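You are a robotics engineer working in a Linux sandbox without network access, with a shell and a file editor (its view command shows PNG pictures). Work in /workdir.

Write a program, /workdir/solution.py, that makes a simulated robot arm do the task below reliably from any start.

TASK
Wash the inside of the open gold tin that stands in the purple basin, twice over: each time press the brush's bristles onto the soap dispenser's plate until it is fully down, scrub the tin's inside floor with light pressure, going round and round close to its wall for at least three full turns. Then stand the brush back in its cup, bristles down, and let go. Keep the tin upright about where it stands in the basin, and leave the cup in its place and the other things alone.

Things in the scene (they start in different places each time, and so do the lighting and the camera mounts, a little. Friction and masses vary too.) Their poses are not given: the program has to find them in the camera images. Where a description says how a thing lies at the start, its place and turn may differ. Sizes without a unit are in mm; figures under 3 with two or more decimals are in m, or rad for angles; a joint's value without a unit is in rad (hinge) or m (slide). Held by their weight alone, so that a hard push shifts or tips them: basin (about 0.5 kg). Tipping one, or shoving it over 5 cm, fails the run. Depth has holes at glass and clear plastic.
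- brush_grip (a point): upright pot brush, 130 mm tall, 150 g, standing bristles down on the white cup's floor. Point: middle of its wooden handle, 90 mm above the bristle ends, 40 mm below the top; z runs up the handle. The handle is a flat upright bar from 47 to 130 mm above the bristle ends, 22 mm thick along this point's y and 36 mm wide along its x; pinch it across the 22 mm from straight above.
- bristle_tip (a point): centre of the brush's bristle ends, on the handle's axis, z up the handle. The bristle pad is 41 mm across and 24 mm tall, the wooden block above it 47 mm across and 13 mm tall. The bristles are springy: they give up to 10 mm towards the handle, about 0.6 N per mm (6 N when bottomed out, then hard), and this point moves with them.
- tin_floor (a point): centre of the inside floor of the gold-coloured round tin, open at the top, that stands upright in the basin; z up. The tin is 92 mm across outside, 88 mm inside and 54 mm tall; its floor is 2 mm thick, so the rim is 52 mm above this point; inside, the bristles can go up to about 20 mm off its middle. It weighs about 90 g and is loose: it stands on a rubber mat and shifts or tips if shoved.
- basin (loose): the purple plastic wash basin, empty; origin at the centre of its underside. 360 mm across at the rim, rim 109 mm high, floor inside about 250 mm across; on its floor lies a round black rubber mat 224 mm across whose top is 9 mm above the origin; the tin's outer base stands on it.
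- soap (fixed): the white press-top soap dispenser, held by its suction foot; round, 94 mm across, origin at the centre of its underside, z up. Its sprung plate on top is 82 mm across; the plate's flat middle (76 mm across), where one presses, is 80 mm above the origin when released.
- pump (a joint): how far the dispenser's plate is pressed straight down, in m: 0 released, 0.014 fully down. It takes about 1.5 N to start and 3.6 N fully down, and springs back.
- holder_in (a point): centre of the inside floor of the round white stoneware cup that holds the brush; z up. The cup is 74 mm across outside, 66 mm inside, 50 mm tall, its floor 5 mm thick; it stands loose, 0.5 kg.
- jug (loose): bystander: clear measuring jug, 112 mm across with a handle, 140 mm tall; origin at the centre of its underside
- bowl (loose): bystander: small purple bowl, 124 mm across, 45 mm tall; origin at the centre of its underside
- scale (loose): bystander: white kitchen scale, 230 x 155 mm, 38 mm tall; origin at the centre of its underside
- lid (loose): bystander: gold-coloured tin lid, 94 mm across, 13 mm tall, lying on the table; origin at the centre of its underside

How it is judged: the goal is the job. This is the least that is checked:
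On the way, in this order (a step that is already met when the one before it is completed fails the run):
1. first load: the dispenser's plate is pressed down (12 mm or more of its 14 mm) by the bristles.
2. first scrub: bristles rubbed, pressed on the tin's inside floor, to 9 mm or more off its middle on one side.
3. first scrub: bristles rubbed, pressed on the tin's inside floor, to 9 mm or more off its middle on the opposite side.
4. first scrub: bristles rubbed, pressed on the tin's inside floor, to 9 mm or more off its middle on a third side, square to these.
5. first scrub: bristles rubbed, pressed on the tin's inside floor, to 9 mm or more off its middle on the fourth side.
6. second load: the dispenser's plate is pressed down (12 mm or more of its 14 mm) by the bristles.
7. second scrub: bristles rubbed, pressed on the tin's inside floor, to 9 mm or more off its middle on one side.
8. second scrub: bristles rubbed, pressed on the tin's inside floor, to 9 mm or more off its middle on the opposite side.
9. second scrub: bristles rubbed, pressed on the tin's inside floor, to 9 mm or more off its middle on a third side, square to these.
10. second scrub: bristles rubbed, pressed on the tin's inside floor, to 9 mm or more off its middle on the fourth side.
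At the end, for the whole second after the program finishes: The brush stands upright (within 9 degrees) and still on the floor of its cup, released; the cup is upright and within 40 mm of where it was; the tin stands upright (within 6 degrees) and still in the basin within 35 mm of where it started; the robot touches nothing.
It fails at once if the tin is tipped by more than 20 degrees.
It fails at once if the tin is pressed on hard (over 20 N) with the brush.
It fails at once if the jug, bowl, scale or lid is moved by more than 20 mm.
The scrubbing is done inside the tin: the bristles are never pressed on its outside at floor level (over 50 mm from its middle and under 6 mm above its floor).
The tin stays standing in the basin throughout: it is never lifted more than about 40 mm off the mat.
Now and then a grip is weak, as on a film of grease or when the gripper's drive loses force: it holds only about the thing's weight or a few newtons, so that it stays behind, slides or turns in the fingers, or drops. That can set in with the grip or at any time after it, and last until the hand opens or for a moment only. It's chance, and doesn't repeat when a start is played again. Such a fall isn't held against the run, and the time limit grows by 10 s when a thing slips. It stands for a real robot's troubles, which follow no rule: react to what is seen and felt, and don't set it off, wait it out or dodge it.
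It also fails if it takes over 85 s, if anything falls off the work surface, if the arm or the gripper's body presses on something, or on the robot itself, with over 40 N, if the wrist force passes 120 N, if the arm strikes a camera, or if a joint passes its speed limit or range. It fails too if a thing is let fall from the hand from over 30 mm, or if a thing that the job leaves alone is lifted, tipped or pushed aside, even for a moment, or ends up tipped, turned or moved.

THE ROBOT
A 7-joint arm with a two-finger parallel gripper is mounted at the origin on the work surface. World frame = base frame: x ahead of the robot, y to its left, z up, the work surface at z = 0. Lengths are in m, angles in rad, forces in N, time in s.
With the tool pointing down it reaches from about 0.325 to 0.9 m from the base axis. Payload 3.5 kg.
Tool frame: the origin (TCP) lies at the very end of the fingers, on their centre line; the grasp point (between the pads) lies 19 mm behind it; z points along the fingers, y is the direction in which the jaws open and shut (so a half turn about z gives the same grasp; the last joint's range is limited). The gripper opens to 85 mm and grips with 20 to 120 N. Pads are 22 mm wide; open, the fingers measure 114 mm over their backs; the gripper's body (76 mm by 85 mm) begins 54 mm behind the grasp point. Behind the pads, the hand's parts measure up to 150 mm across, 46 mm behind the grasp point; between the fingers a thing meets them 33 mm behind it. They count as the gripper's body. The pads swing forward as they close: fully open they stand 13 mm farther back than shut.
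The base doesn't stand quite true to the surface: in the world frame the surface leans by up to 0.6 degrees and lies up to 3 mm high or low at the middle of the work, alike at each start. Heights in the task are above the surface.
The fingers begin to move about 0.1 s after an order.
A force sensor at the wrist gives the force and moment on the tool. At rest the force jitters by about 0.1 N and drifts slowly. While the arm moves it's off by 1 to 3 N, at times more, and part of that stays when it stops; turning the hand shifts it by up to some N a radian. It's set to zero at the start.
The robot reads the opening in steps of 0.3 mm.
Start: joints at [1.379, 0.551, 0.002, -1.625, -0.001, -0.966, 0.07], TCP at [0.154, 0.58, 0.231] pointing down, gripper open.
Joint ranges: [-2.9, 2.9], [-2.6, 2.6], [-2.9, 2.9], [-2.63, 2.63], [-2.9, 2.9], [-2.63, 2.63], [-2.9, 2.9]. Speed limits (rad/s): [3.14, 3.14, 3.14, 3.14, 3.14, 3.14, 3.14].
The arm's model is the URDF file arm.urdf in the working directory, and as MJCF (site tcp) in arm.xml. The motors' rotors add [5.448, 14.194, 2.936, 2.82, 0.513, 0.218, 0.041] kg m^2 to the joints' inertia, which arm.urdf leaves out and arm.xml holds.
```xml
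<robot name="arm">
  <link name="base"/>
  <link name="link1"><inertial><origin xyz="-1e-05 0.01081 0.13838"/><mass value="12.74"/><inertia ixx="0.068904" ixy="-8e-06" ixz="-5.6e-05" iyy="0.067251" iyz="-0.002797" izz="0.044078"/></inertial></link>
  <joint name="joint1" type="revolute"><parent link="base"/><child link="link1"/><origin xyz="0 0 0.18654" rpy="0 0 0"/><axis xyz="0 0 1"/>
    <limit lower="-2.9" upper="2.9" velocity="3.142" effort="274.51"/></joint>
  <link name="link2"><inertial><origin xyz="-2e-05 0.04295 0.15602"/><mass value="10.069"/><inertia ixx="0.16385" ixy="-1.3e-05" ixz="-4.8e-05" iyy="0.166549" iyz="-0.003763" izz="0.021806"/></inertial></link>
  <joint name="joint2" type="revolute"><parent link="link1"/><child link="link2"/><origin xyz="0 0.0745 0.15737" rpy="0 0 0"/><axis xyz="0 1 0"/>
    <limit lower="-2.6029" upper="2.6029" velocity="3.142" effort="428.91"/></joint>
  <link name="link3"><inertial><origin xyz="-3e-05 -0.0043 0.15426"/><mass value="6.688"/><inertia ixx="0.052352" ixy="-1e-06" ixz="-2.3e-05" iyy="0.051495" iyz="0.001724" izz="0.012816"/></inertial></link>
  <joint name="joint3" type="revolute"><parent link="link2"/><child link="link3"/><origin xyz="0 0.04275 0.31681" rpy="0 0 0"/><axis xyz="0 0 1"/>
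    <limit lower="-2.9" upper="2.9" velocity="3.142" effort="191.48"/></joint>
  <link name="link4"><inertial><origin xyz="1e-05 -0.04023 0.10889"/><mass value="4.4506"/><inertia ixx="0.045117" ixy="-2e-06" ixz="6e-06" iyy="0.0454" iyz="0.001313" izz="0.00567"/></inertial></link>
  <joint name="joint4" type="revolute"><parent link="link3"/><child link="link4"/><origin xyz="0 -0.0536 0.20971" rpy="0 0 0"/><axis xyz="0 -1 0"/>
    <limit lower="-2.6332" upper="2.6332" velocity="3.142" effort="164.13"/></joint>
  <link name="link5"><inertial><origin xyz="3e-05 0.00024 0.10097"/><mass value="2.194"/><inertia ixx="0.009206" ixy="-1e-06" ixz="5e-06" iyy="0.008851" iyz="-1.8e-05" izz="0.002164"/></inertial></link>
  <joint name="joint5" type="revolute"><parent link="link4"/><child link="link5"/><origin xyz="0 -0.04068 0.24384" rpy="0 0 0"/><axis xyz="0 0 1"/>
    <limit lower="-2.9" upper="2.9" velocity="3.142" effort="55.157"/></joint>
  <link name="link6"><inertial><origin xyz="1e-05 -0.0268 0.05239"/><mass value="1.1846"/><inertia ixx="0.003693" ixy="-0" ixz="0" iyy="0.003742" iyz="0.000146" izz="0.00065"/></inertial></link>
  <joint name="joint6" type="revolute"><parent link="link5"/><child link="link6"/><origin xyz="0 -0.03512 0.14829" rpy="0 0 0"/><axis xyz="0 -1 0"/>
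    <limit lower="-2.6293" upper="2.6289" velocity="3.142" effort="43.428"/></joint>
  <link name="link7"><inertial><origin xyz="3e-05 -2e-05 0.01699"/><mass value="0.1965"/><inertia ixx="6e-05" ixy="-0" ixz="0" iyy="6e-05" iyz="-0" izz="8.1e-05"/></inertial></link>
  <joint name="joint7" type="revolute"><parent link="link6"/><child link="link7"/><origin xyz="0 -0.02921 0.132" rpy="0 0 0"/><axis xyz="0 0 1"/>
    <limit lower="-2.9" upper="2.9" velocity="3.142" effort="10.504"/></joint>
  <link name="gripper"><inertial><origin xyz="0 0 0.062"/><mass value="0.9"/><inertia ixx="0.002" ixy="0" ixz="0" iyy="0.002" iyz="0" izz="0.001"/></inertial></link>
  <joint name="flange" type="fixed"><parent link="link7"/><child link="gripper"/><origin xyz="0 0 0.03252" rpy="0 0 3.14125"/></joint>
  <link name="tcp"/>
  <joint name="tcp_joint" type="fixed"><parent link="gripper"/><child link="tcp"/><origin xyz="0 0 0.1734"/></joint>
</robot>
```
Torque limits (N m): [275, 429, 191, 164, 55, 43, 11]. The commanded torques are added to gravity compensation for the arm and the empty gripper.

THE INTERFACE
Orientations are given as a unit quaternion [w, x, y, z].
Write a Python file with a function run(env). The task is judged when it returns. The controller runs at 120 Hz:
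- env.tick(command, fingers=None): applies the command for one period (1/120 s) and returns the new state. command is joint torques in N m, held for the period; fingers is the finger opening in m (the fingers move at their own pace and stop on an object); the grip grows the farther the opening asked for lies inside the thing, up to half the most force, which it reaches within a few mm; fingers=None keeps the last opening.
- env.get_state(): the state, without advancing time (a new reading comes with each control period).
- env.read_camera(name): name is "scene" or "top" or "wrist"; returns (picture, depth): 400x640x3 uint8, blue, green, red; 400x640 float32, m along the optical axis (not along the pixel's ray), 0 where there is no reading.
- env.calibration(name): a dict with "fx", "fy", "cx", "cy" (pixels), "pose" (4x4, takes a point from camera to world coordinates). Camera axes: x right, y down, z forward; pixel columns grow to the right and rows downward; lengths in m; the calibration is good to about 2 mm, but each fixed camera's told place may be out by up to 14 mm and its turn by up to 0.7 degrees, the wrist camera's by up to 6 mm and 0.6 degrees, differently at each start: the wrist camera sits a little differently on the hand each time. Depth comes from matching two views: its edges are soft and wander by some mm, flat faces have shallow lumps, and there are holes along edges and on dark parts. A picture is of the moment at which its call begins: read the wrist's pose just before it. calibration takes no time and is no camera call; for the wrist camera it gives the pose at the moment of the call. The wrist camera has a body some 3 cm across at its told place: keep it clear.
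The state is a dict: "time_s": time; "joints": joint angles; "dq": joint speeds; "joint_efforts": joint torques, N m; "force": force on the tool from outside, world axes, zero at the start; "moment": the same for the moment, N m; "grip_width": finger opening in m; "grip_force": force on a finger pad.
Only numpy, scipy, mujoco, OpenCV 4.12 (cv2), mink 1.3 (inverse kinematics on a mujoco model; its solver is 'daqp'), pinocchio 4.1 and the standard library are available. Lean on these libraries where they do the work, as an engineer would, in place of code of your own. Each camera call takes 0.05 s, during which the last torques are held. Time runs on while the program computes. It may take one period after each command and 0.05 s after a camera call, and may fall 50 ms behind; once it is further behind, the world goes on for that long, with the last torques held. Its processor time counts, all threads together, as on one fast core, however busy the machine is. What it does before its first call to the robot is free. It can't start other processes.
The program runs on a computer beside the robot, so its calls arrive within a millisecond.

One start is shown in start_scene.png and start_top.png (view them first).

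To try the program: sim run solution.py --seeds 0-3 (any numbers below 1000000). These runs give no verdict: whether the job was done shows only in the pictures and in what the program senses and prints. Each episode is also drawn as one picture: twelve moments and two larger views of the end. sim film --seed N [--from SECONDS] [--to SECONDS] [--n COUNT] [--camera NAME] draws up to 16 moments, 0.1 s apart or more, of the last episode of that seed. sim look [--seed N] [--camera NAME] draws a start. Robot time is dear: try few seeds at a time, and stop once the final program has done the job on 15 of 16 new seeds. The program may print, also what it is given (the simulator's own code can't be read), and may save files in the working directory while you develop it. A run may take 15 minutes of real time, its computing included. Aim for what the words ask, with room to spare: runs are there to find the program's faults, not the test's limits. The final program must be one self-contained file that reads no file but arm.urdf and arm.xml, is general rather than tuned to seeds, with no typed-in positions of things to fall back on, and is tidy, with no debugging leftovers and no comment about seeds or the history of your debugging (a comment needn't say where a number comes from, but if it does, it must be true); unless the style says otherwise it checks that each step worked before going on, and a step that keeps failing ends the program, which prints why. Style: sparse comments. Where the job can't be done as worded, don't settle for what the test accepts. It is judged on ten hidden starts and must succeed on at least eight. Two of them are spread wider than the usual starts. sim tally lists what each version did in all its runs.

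```bash
cd /workdir; ls -la; cat arm.xml; sim --help; nproc
```

View /workdir/start_scene.png

View /workdir/start_top.png

```text
total 740
drwxr-xr-x  3 agent agent   4096 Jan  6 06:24 .
drwxr-xr-x 23 root  root    4096 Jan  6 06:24 ..
-rw-r--r--  1 agent agent   3490 Jan  1  1970 arm.urdf
-rw-r--r--  1 agent agent   2423 Jan  1  1970 arm.xml
drwxr-xr-x  2 agent agent   4096 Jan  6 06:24 pics
-rw-r--r--  1 agent agent 366992 Jan  1  1970 start_scene.png
-rw-r--r--  1 agent agent 365194 Jan  1  1970 start_top.png
<mujoco model="arm">
  <compiler angle="radian" eulerseq="XYZ"/>
  <worldbody>
    <body name="link1" pos="0 0 0.18654" euler="0 0 0">
      <joint name="joint1" axis="0 0 1" range="-2.9 2.9" armature="5.45"/>
      <inertial pos="-1e-05 0.01081 0.13838" mass="12.74" fullinertia="0.068904 0.067251 0.044078 -8e-06 -5.6e-05 -0.002797"/>
      <body name="link2" pos="0 0.0745 0.15737" euler="0 0 0">
        <joint name="joint2" axis="0 1 0" range="-2.6029 2.6029" armature="14.2"/>
        <inertial pos="-2e-05 0.04295 0.15602" mass="10.069" fullinertia="0.16385 0.166549 0.021806 -1.3e-05 -4.8e-05 -0.003763"/>
        <body name="link3" pos="0 0.04275 0.31681" euler="0 0 0">
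          <joint name="joint3" axis="0 0 1" range="-2.9 2.9" armature="2.94"/>
          <inertial pos="-3e-05 -0.0043 0.15426" mass="6.688" fullinertia="0.052352 0.051495 0.012816 -1e-06 -2.3e-05 0.001724"/>
          <body name="link4" pos="0 -0.0536 0.20971" euler="0 0 0">
            <joint name="joint4" axis="0 -1 0" range="-2.6332 2.6332" armature="2.82"/>
            <inertial pos="1e-05 -0.04023 0.10889" mass="4.4506" fullinertia="0.045117 0.0454 0.00567 -2e-06 6e-06 0.001313"/>
            <body name="link5" pos="0 -0.04068 0.24384" euler="0 0 0">
              <joint name="joint5" axis="0 0 1" range="-2.9 2.9" armature="0.513"/>
              <inertial pos="3e-05 0.00024 0.10097" mass="2.194" fullinertia="0.009206 0.008851 0.002164 -1e-06 5e-06 -1.8e-05"/>
              <body name="link6" pos="0 -0.03512 0.14829" euler="0 0 0">
                <joint name="joint6" axis="0 -1 0" range="-2.6293 2.6289" armature="0.218"/>
                <inertial pos="1e-05 -0.0268 0.05239" mass="1.1846" fullinertia="0.003693 0.003742 0.00065 -0 0 0.000146"/>
                <body name="link7" pos="0 -0.02921 0.132" euler="0 0 0">
                  <joint name="joint7" axis="0 0 1" range="-2.9 2.9" armature="0.0408"/>
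                  <inertial pos="3e-05 -2e-05 0.01699" mass="0.1965" fullinertia="6e-05 6e-05 8.1e-05 -0 0 -0"/>
                  <body name="gripper" pos="0 0 0.03252" euler="0 0 3.14125">
                    <inertial pos="0 0 0.062" mass="0.9" diaginertia="0.002 0.002 0.001"/>
                    <site name="tcp" pos="0 0 0.1734"/>
                  </body>
                </body>
              </body>
            </body>
          </body>
        </body>
      </body>
    </body>
  </worldbody>
</mujoco>usage: sim [-h] {run,look,film,tally} ...

positional arguments:
  {run,look,film,tally}

options:
  -h, --help            show this help message and exit
4
```

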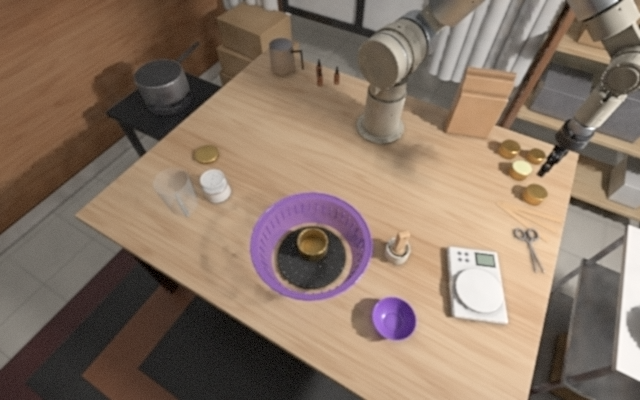

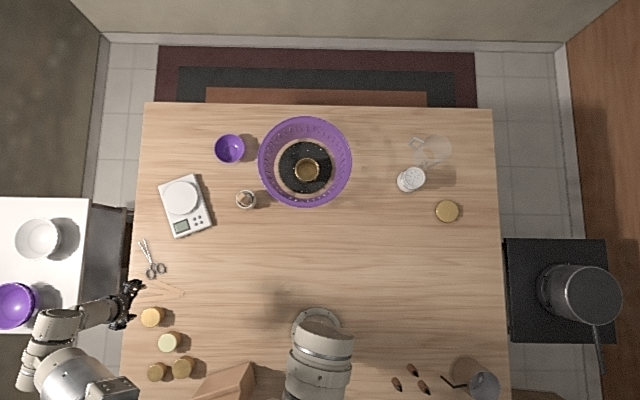

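```bash
cd /workdir; for c in run look film tally; do sim $c --help; done; ls pics; python3 -c "import mujoco,cv2,scipy;print(mujoco.__version__, scipy.__version__)"; python3 -c "import matplotlib"; for s in 1 2 3 4 5 6; do sim look --seed $s --camera top; done; sim look --seed 1 --camera wrist
```

```text
usage: sim run [-h] [--seeds SEEDS] [--film] program

positional arguments:
  program

options:
  -h, --help     show this help message and exit
  --seeds SEEDS
  --film
usage: sim look [-h] [--seed SEED] [--camera CAMERA]

options:
  -h, --help       show this help message and exit
  --seed SEED
  --camera CAMERA
usage: sim film [-h] [--seed SEED] [--from START] [--to STOP] [--n N]
                [--camera CAMERA]

options:
  -h, --help       show this help message and exit
  --seed SEED
  --from START
  --to STOP
  --n N
  --camera CAMERA
usage: sim tally [-h] [program]

positional arguments:
  program

options:
  -h, --help  show this help message and exit
3.10.0 1.16.1
picture: /workdir/pics/look_1.png
picture: /workdir/pics/look_2.png
picture: /workdir/pics/look_3.png
picture: /workdir/pics/look_4.png
picture: /workdir/pics/look_5.png
picture: /workdir/pics/look_6.png
picture: /workdir/pics/look_7.png
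Traceback (most recent call last):
  File "<string>", line 1, in <module>
    import matplotlib
ModuleNotFoundError: No module named 'matplotlib'
```

```bash
cd /workdir; python3 -c "
import cv2,numpy as np
im=[cv2.imread(f'pics/look_{i}.png') for i in range(1,8)]
print([i.shape for i in im])
cv2.imwrite('m.png',np.vstack([np.hstack(im[0:2]),np.hstack(im[2:4]),np.hstack(im[4:6])]))"
```

View /workdir/m.png

View /workdir/pics/look_7.png

```text
[(400, 640, 3), (400, 640, 3), (400, 640, 3), (400, 640, 3), (400, 640, 3), (400, 640, 3), (400, 640, 3)]
```

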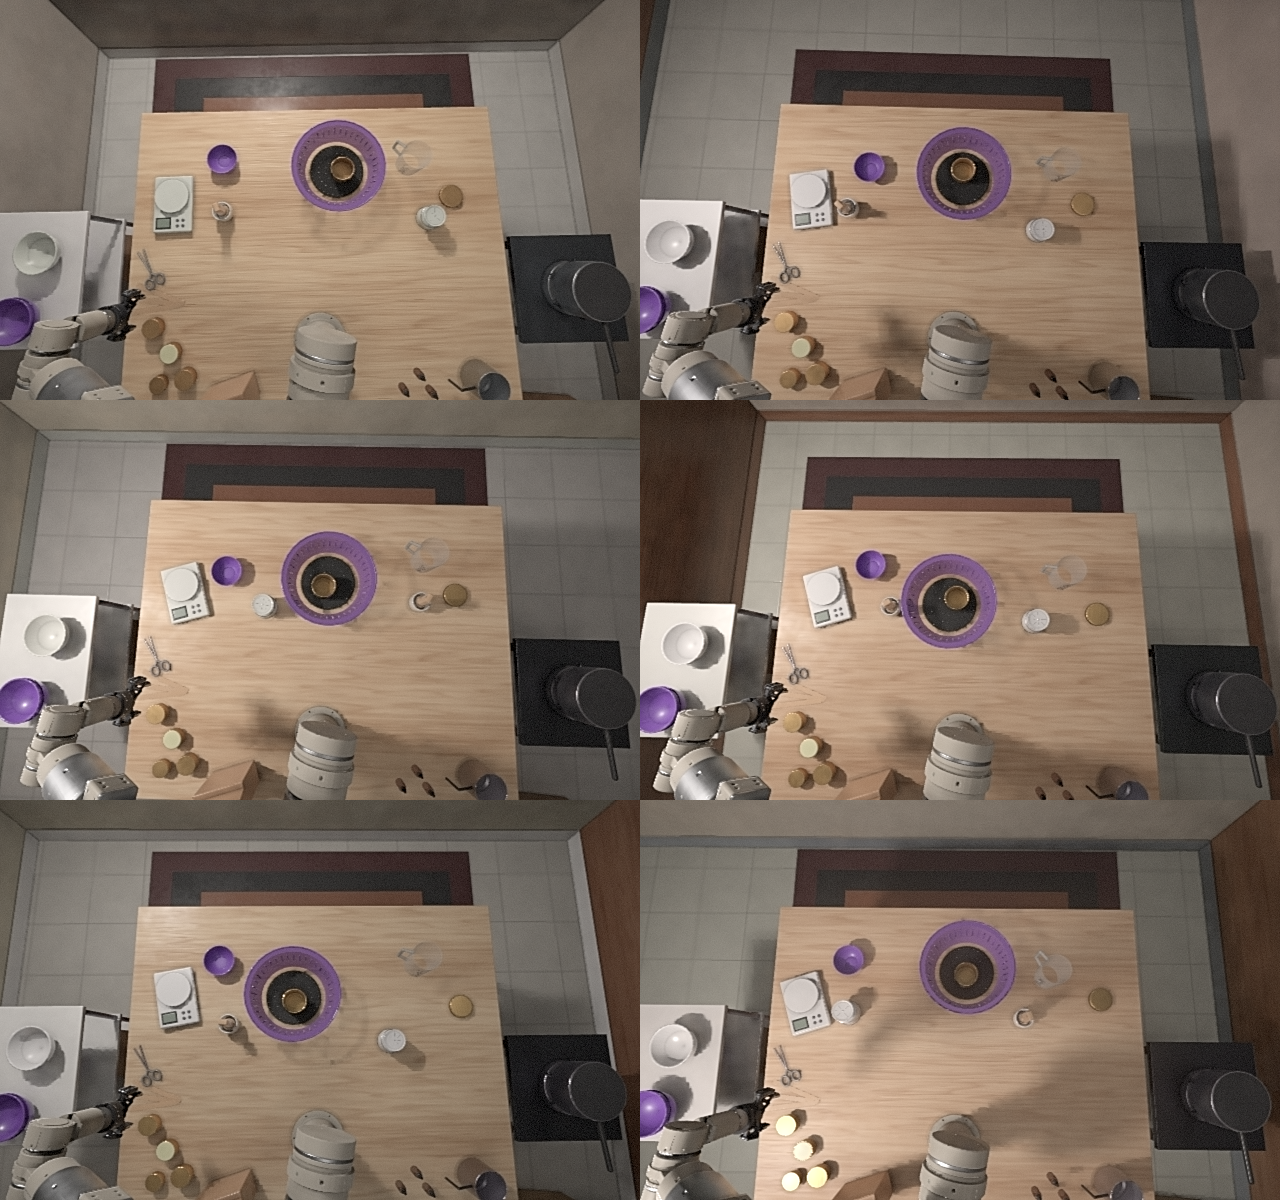

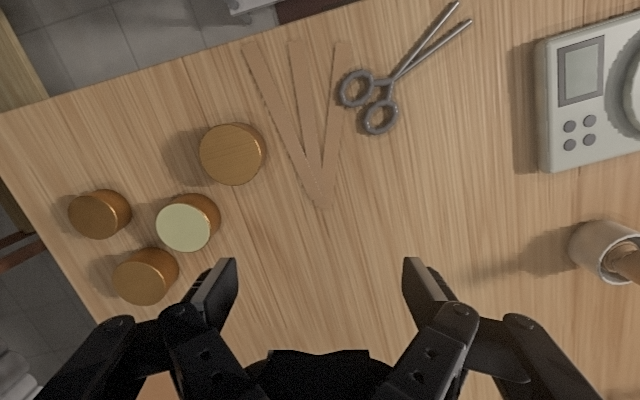

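```bash
cd /workdir; mkdir -p dev data; cat > dev/cap.py <<'E'
import numpy as np, pickle, time, hashlib
def run(env):
    s=env.get_state(); out={'state':s}
    for n in ('top','scene','wrist'):
        c=env.calibration(n); im,d=env.read_camera(n); out[n]=(im,d,c)
    name='/workdir/data/start_%d.pkl'%time.time_ns()
    pickle.dump(out,open(name,'wb'))
    print(name); print(s); print(env.get_state())
    for n in ('top','scene','wrist'): print(n,out[n][2])
E
time sim run dev/cap.py --seeds 1; ls data
```

```text
seed 1: ran (1.45 s)
  peaks (forces smoothed over 0.04 s; joint_speed as a share of its limit): {'wrist_N': 1.1, 'joint_speed': 0.03}
  printed:
    /workdir/data/start_1799216749513078043.pkl
    {'time_s': 0.0, 'joints': array([ 1.37875644e+00,  5.60567952e-01,  3.06148031e-03, -1.63028714e+00,
           -1.86517229e-04, -9.65367305e-01,  7.02927903e-02]), 'dq': array([-5.39128371e-04, -2.87289969e-05,  6.75778986e-04,  5.21870769e-04,
            3.74323450e-04,  4.89214563e-04,  2.75781632e-04]), 'joint_efforts': array([ 4.64188161e-01, -6.82054352e+01, -5.10817139e+00,  1.76305332e+01,
           -9.74094455e-01, -1.43234012e-01,  2.28544310e-02]), 'force': array([0., 0., 0.]), 'moment': array([ 0.00442889, -0.01013309,  0.00299798]), 'grip_force': 0.0, 'grip_width': 0.085488}
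    {'time_s': 0.15, 'joints': array([ 1.37878818e+00,  5.60555040e-01,  3.08455408e-03, -1.63024517e+00,
           -1.31374869e-04, -9.65355311e-01,  7.03045874e-02]), 'dq': array([ 0.00021679,  0.00059505,  0.00042997, -0.00010001,  0.00014823,
            0.0003298 ,  0.00012768]), 'joint_efforts': array([ 4.82652146e-01, -6.66982096e+01, -5.19845457e+00,  1.68416823e+01,
           -1.09650367e+00, -5.37768725e-02,  1.92382733e-02]), 'force': array([-0.10204453,  0.11503609, -0.00998818]), 'moment': array([-0.00391445, -0.00632893, -0.00290533]), 'grip_force': 0.0, 'grip_width': 0.085488}
    top {'fx': 317.8413885132618, 'fy': 317.8413885132618, 'cx': 313.8138199144082, 'cy': 202.42411236342994, 'pose': array([[-0.01956799, -0.98534156,  0.1694671 ,  0.29989582],
           [-0.99966635,  0.02214058,  0.01330384,  0.01450568],
           [-0.01686092, -0.16915022, -0.98544605,  1.28143214],
           [ 0.        ,  0.        ,  0.        ,  1.        ]])}
    scene {'fx': 351.2772965529274, 'fy': 351.2772965529274, 'cx': 319.31127762707797, 'cy': 201.52652808894916, 'pose': array([[-0.44222017,  0.74807132, -0.49480361,  1.08368859],
           [ 0.89682695,  0.37615278, -0.2328315 ,  0.30273366],
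           [ 0.01194719, -0.546716  , -0.83723287,  1.03903339],
           [ 0.        ,  0.        ,  0.        ,  1.        ]])}
    wrist {'fx': 282.6180257967043, 'fy': 282.6180257967043, 'cx': 321.98663691308536, 'cy': 199.2962016562438, 'pose': array([[ 0.96646832, -0.24370198, -0.08092173,  0.17184726],
           [-0.25678307, -0.91574218, -0.3089963 ,  0.65516699],
           [ 0.00119957,  0.31941446, -0.94761435,  0.36613704],
           [ 0.        ,  0.        ,  0.        ,  1.        ]])}
1 run
start_1799216749513078043.pkl

real	0m3.604s
user	0m0.026s
sys	0m0.015s
```

```bash
cd /workdir; sed -i 's/print(name); print(s); print(env.get_state())/print(name)/; /for n in .*print(n/d' dev/cap.py; rm data/*; for s in 0 1 2 3 4 5 6 7 8 9 10 11; do sim run dev/cap.py --seeds $s >/dev/null; mv data/start_1*.pkl data/s$s.pkl; done; ls data
cat > dev/v.py <<'E'
import pickle,numpy as np,cv2
def cloud(d,c):
    v,u=np.mgrid[:400,:640]
    P=np.stack([(u-c['cx'])/c['fx']*d,(v-c['cy'])/c['fy']*d,d],-1)
    return P@c['pose'][:3,:3].T+c['pose'][:3,3]
def hz(d,c,lo=-0.02,hi=0.16):
    z=cloud(d,c)[...,2]
    o=cv2.applyColorMap(np.clip((z-lo)/(hi-lo)*255,0,255).astype(np.uint8),cv2.COLORMAP_TURBO); o[d==0]=0
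    return o
if __name__=='__main__':
    D=pickle.load(open('data/s4.pkl','rb'))
    rows=[]
    for n,(a,b) in (('top',(80,160)),('scene',(150,160)),):
        im,d,c=D[n]
        rows.append(np.vstack([cv2.resize(x[a:a+180,b:b+340],None,fx=2.5,fy=2.5,interpolation=cv2.INTER_NEAREST) for x in (im,hz(d,c))]))
    cv2.imwrite('m.png',np.hstack(rows))
    im,d,c=D['wrist']; cv2.imwrite('m2.png',np.hstack([im,hz(d,c,-.02,.3)]))
E
python3 dev/v.py
```

View /workdir/m.png

View /workdir/m2.png

```text
s0.pkl
s1.pkl
s10.pkl
s11.pkl
s2.pkl
s3.pkl
s4.pkl
s5.pkl
s6.pkl
s7.pkl
s8.pkl
s9.pkl
```

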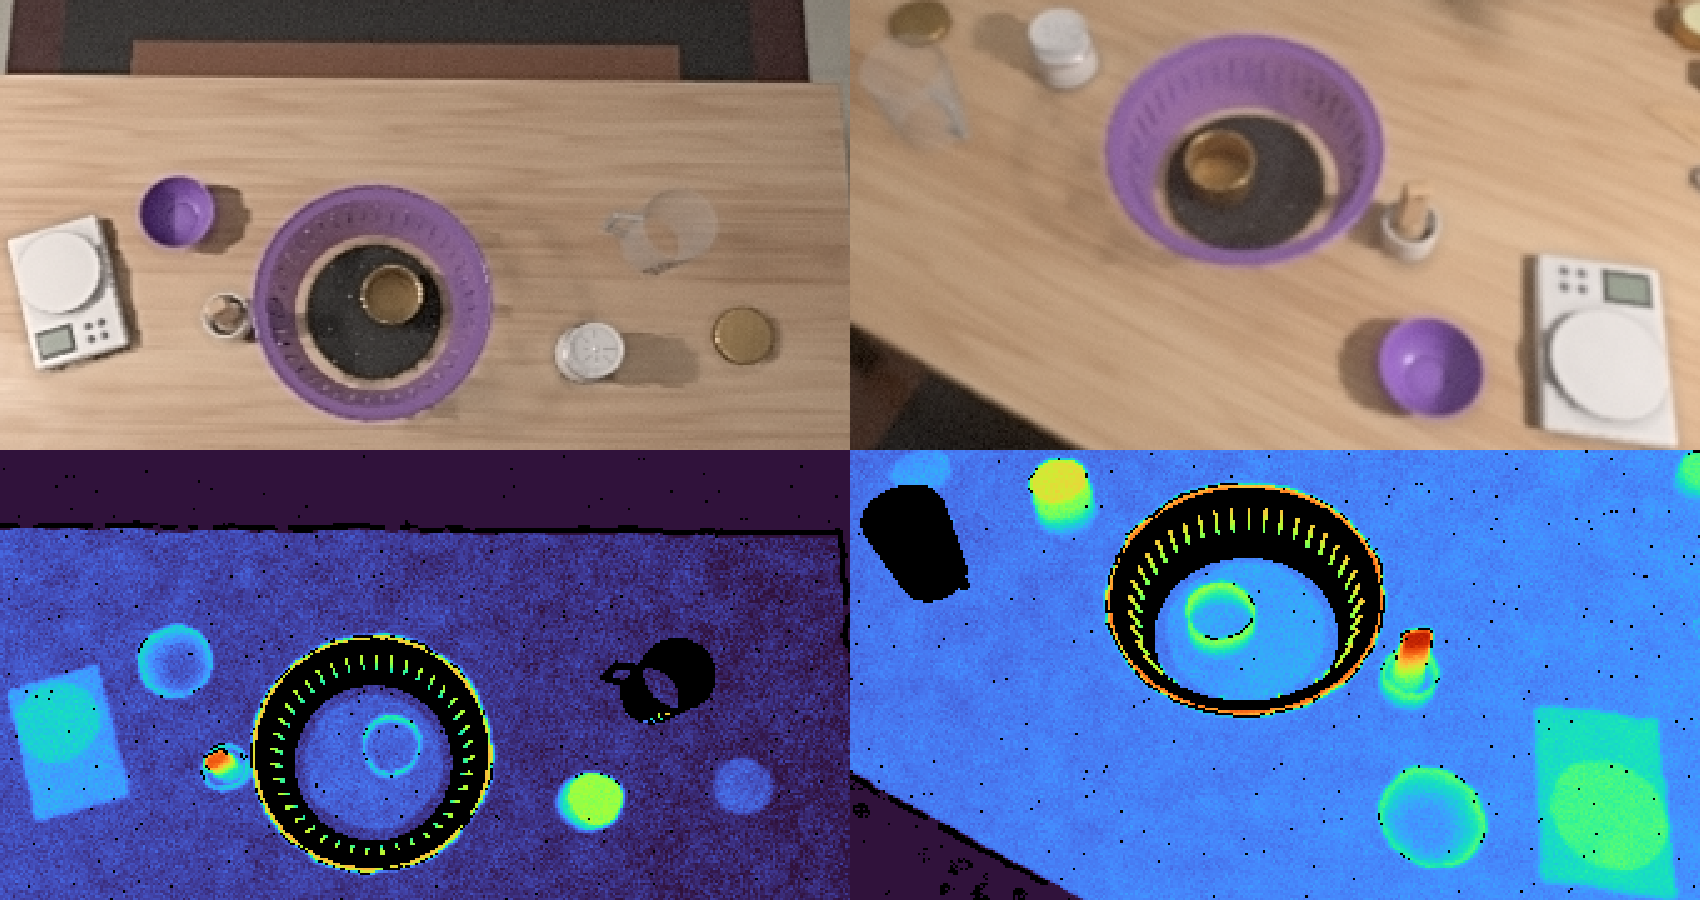

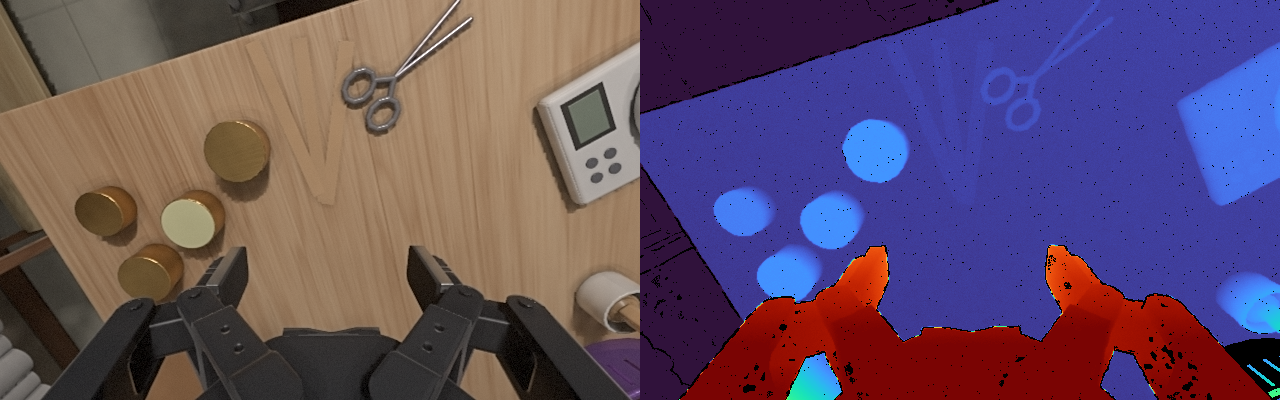

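```bash
cd /workdir; cat > dev/a.py <<'E'
import pickle,numpy as np,cv2,mujoco,sys
sys.path.insert(0,'dev')
from v import *
np.set_printoptions(precision=4,suppress=True,linewidth=150)
m=mujoco.MjModel.from_xml_path('arm.xml');dd=mujoco.MjData(m)
rows=[]
for s in range(12):
    D=pickle.load(open(f'data/s{s}.pkl','rb'))
    dd.qpos[:]=D['state']['joints'];mujoco.mj_forward(m,dd)
    T=np.eye(4);T[:3,:3]=dd.site_xmat[0].reshape(3,3);T[:3,3]=dd.site_xpos[0]
    im,d,c=D['wrist']
    X=np.linalg.inv(T)@c['pose']
    if s<2: print(T,X,sep='\n')
    P=cloud(d,dict(c,pose=X))
    k=(d>0)&(P[...,2]>-0.04)&(P[...,2]<0.0)&(abs(P[...,1])<.07)&(abs(P[...,0])<.03)
    Q=P[k]; a=Q[Q[:,1]>0];b=Q[Q[:,1]<0]
    print(s,X[:3,3],c['fx'],[np.percentile(x,[2,98],axis=0).T.ravel()*1000 for x in (a,b)])
    im,d,c=D['top']; rows.append(im[80:300,120:520])
cv2.imwrite('m.png',np.vstack([np.hstack(rows[i:i+3]) for i in range(0,12,3)]))
E
python3 dev/a.py
```

View /workdir/m.png

```text
[[ 0.2564  0.9666 -0.0042  0.1524]
 [ 0.9665 -0.2564 -0.0141  0.576 ]
 [-0.0147 -0.0005 -0.9999  0.2239]
 [ 0.      0.      0.      1.    ]]
[[-0.0004 -0.9522 -0.3054  0.0794]
 [ 1.     -0.0009  0.0014 -0.0016]
 [-0.0017 -0.3054  0.9522 -0.1435]
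 [ 0.      0.      0.      1.    ]]
0 [ 0.0794 -0.0016 -0.1435] 282.6180257967043 [array([-15.9747,   9.2473,  45.2685,  61.4811, -39.6492, -10.9856]), array([-17.2208,   9.2897, -56.5495, -39.2891, -39.7135, -10.1554])]
[[ 0.2564  0.9666 -0.0042  0.1524]
 [ 0.9665 -0.2564 -0.0141  0.576 ]
 [-0.0147 -0.0004 -0.9999  0.2239]
 [ 0.      0.      0.      1.    ]]
[[-0.0004 -0.9522 -0.3055  0.0794]
 [ 1.     -0.0009  0.0014 -0.0016]
 [-0.0016 -0.3055  0.9522 -0.1435]
 [ 0.      0.      0.      1.    ]]
1 [ 0.0794 -0.0016 -0.1435] 282.6180257967043 [array([-12.7919,   9.9875,  39.3894,  55.6466, -39.6989, -10.5069]), array([-13.1231,   9.7985, -60.5369, -45.2627, -39.6215,  -9.4454])]
2 [ 0.0794 -0.0016 -0.1434] 282.6180257967043 [array([-16.3687,   7.7312,  44.0828,  60.2022, -39.6074,  -8.5431]), array([-16.829 ,   8.137 , -58.3475, -40.4062, -39.5863,  -9.0876])]
3 [ 0.0794 -0.0016 -0.1435] 282.6180257967043 [array([-12.2512,  12.6528,  43.5395,  58.9461, -39.6532, -13.1864]), array([-13.4869,  12.913 , -57.4428, -40.924 , -39.7469, -10.4315])]
4 [ 0.0794 -0.0016 -0.1435] 282.6180257967043 [array([-10.2394,  13.6294,  43.4336,  57.5454, -39.5224,  -4.9947]), array([-10.219 ,  13.2306, -57.6633, -41.1194, -39.4949,  -7.2594])]
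5 [ 0.0794 -0.0016 -0.1435] 282.6180257967043 [array([ -9.2916,  16.2612,  44.7722,  59.5702, -39.4959,  -8.6872]), array([ -6.8299,  16.6513, -55.0493, -39.6331, -39.6752,  -6.9856])]
6 [ 0.0794 -0.0016 -0.1434] 282.6180257967043 [array([-13.9838,  12.3166,  45.1967,  60.059 , -39.6204, -14.0999]), array([-12.9683,  12.1542, -55.3382, -39.4832, -39.6725, -12.2497])]
7 [ 0.0794 -0.0016 -0.1435] 282.6180257967043 [array([-13.3548,  12.5644,  41.6415,  58.0392, -39.7875, -10.9704]), array([-15.5826,  11.8921, -57.8059, -42.9786, -39.5752,  -9.8444])]
8 [ 0.0794 -0.0016 -0.1434] 282.6180257967043 [array([-14.2382,  10.8044,  40.9656,  58.7921, -39.6716, -11.113 ]), array([-14.6948,  11.2892, -59.5875, -43.2978, -39.5139, -10.2543])]
9 [ 0.0794 -0.0015 -0.1434] 282.6180257967043 [array([-12.9571,  12.1993,  45.6632,  60.229 , -39.5415, -11.2854]), array([-13.5238,  12.3298, -55.9431, -38.8665, -39.5361,  -9.261 ])]
10 [ 0.0794 -0.0016 -0.1435] 282.6180257967043 [array([-15.9076,   8.8589,  39.5636,  54.7796, -39.6342,  -6.7278]), array([-16.6537,   8.8502, -60.1797, -44.8996, -39.4901,  -7.8316])]
11 [ 0.0794 -0.0016 -0.1435] 282.6180257967043 [array([-16.4444,   7.6194,  44.8852,  60.2816, -39.6481, -10.8809]), array([-16.29  ,   7.7048, -55.469 , -39.6562, -39.6878,  -9.9575])]
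```

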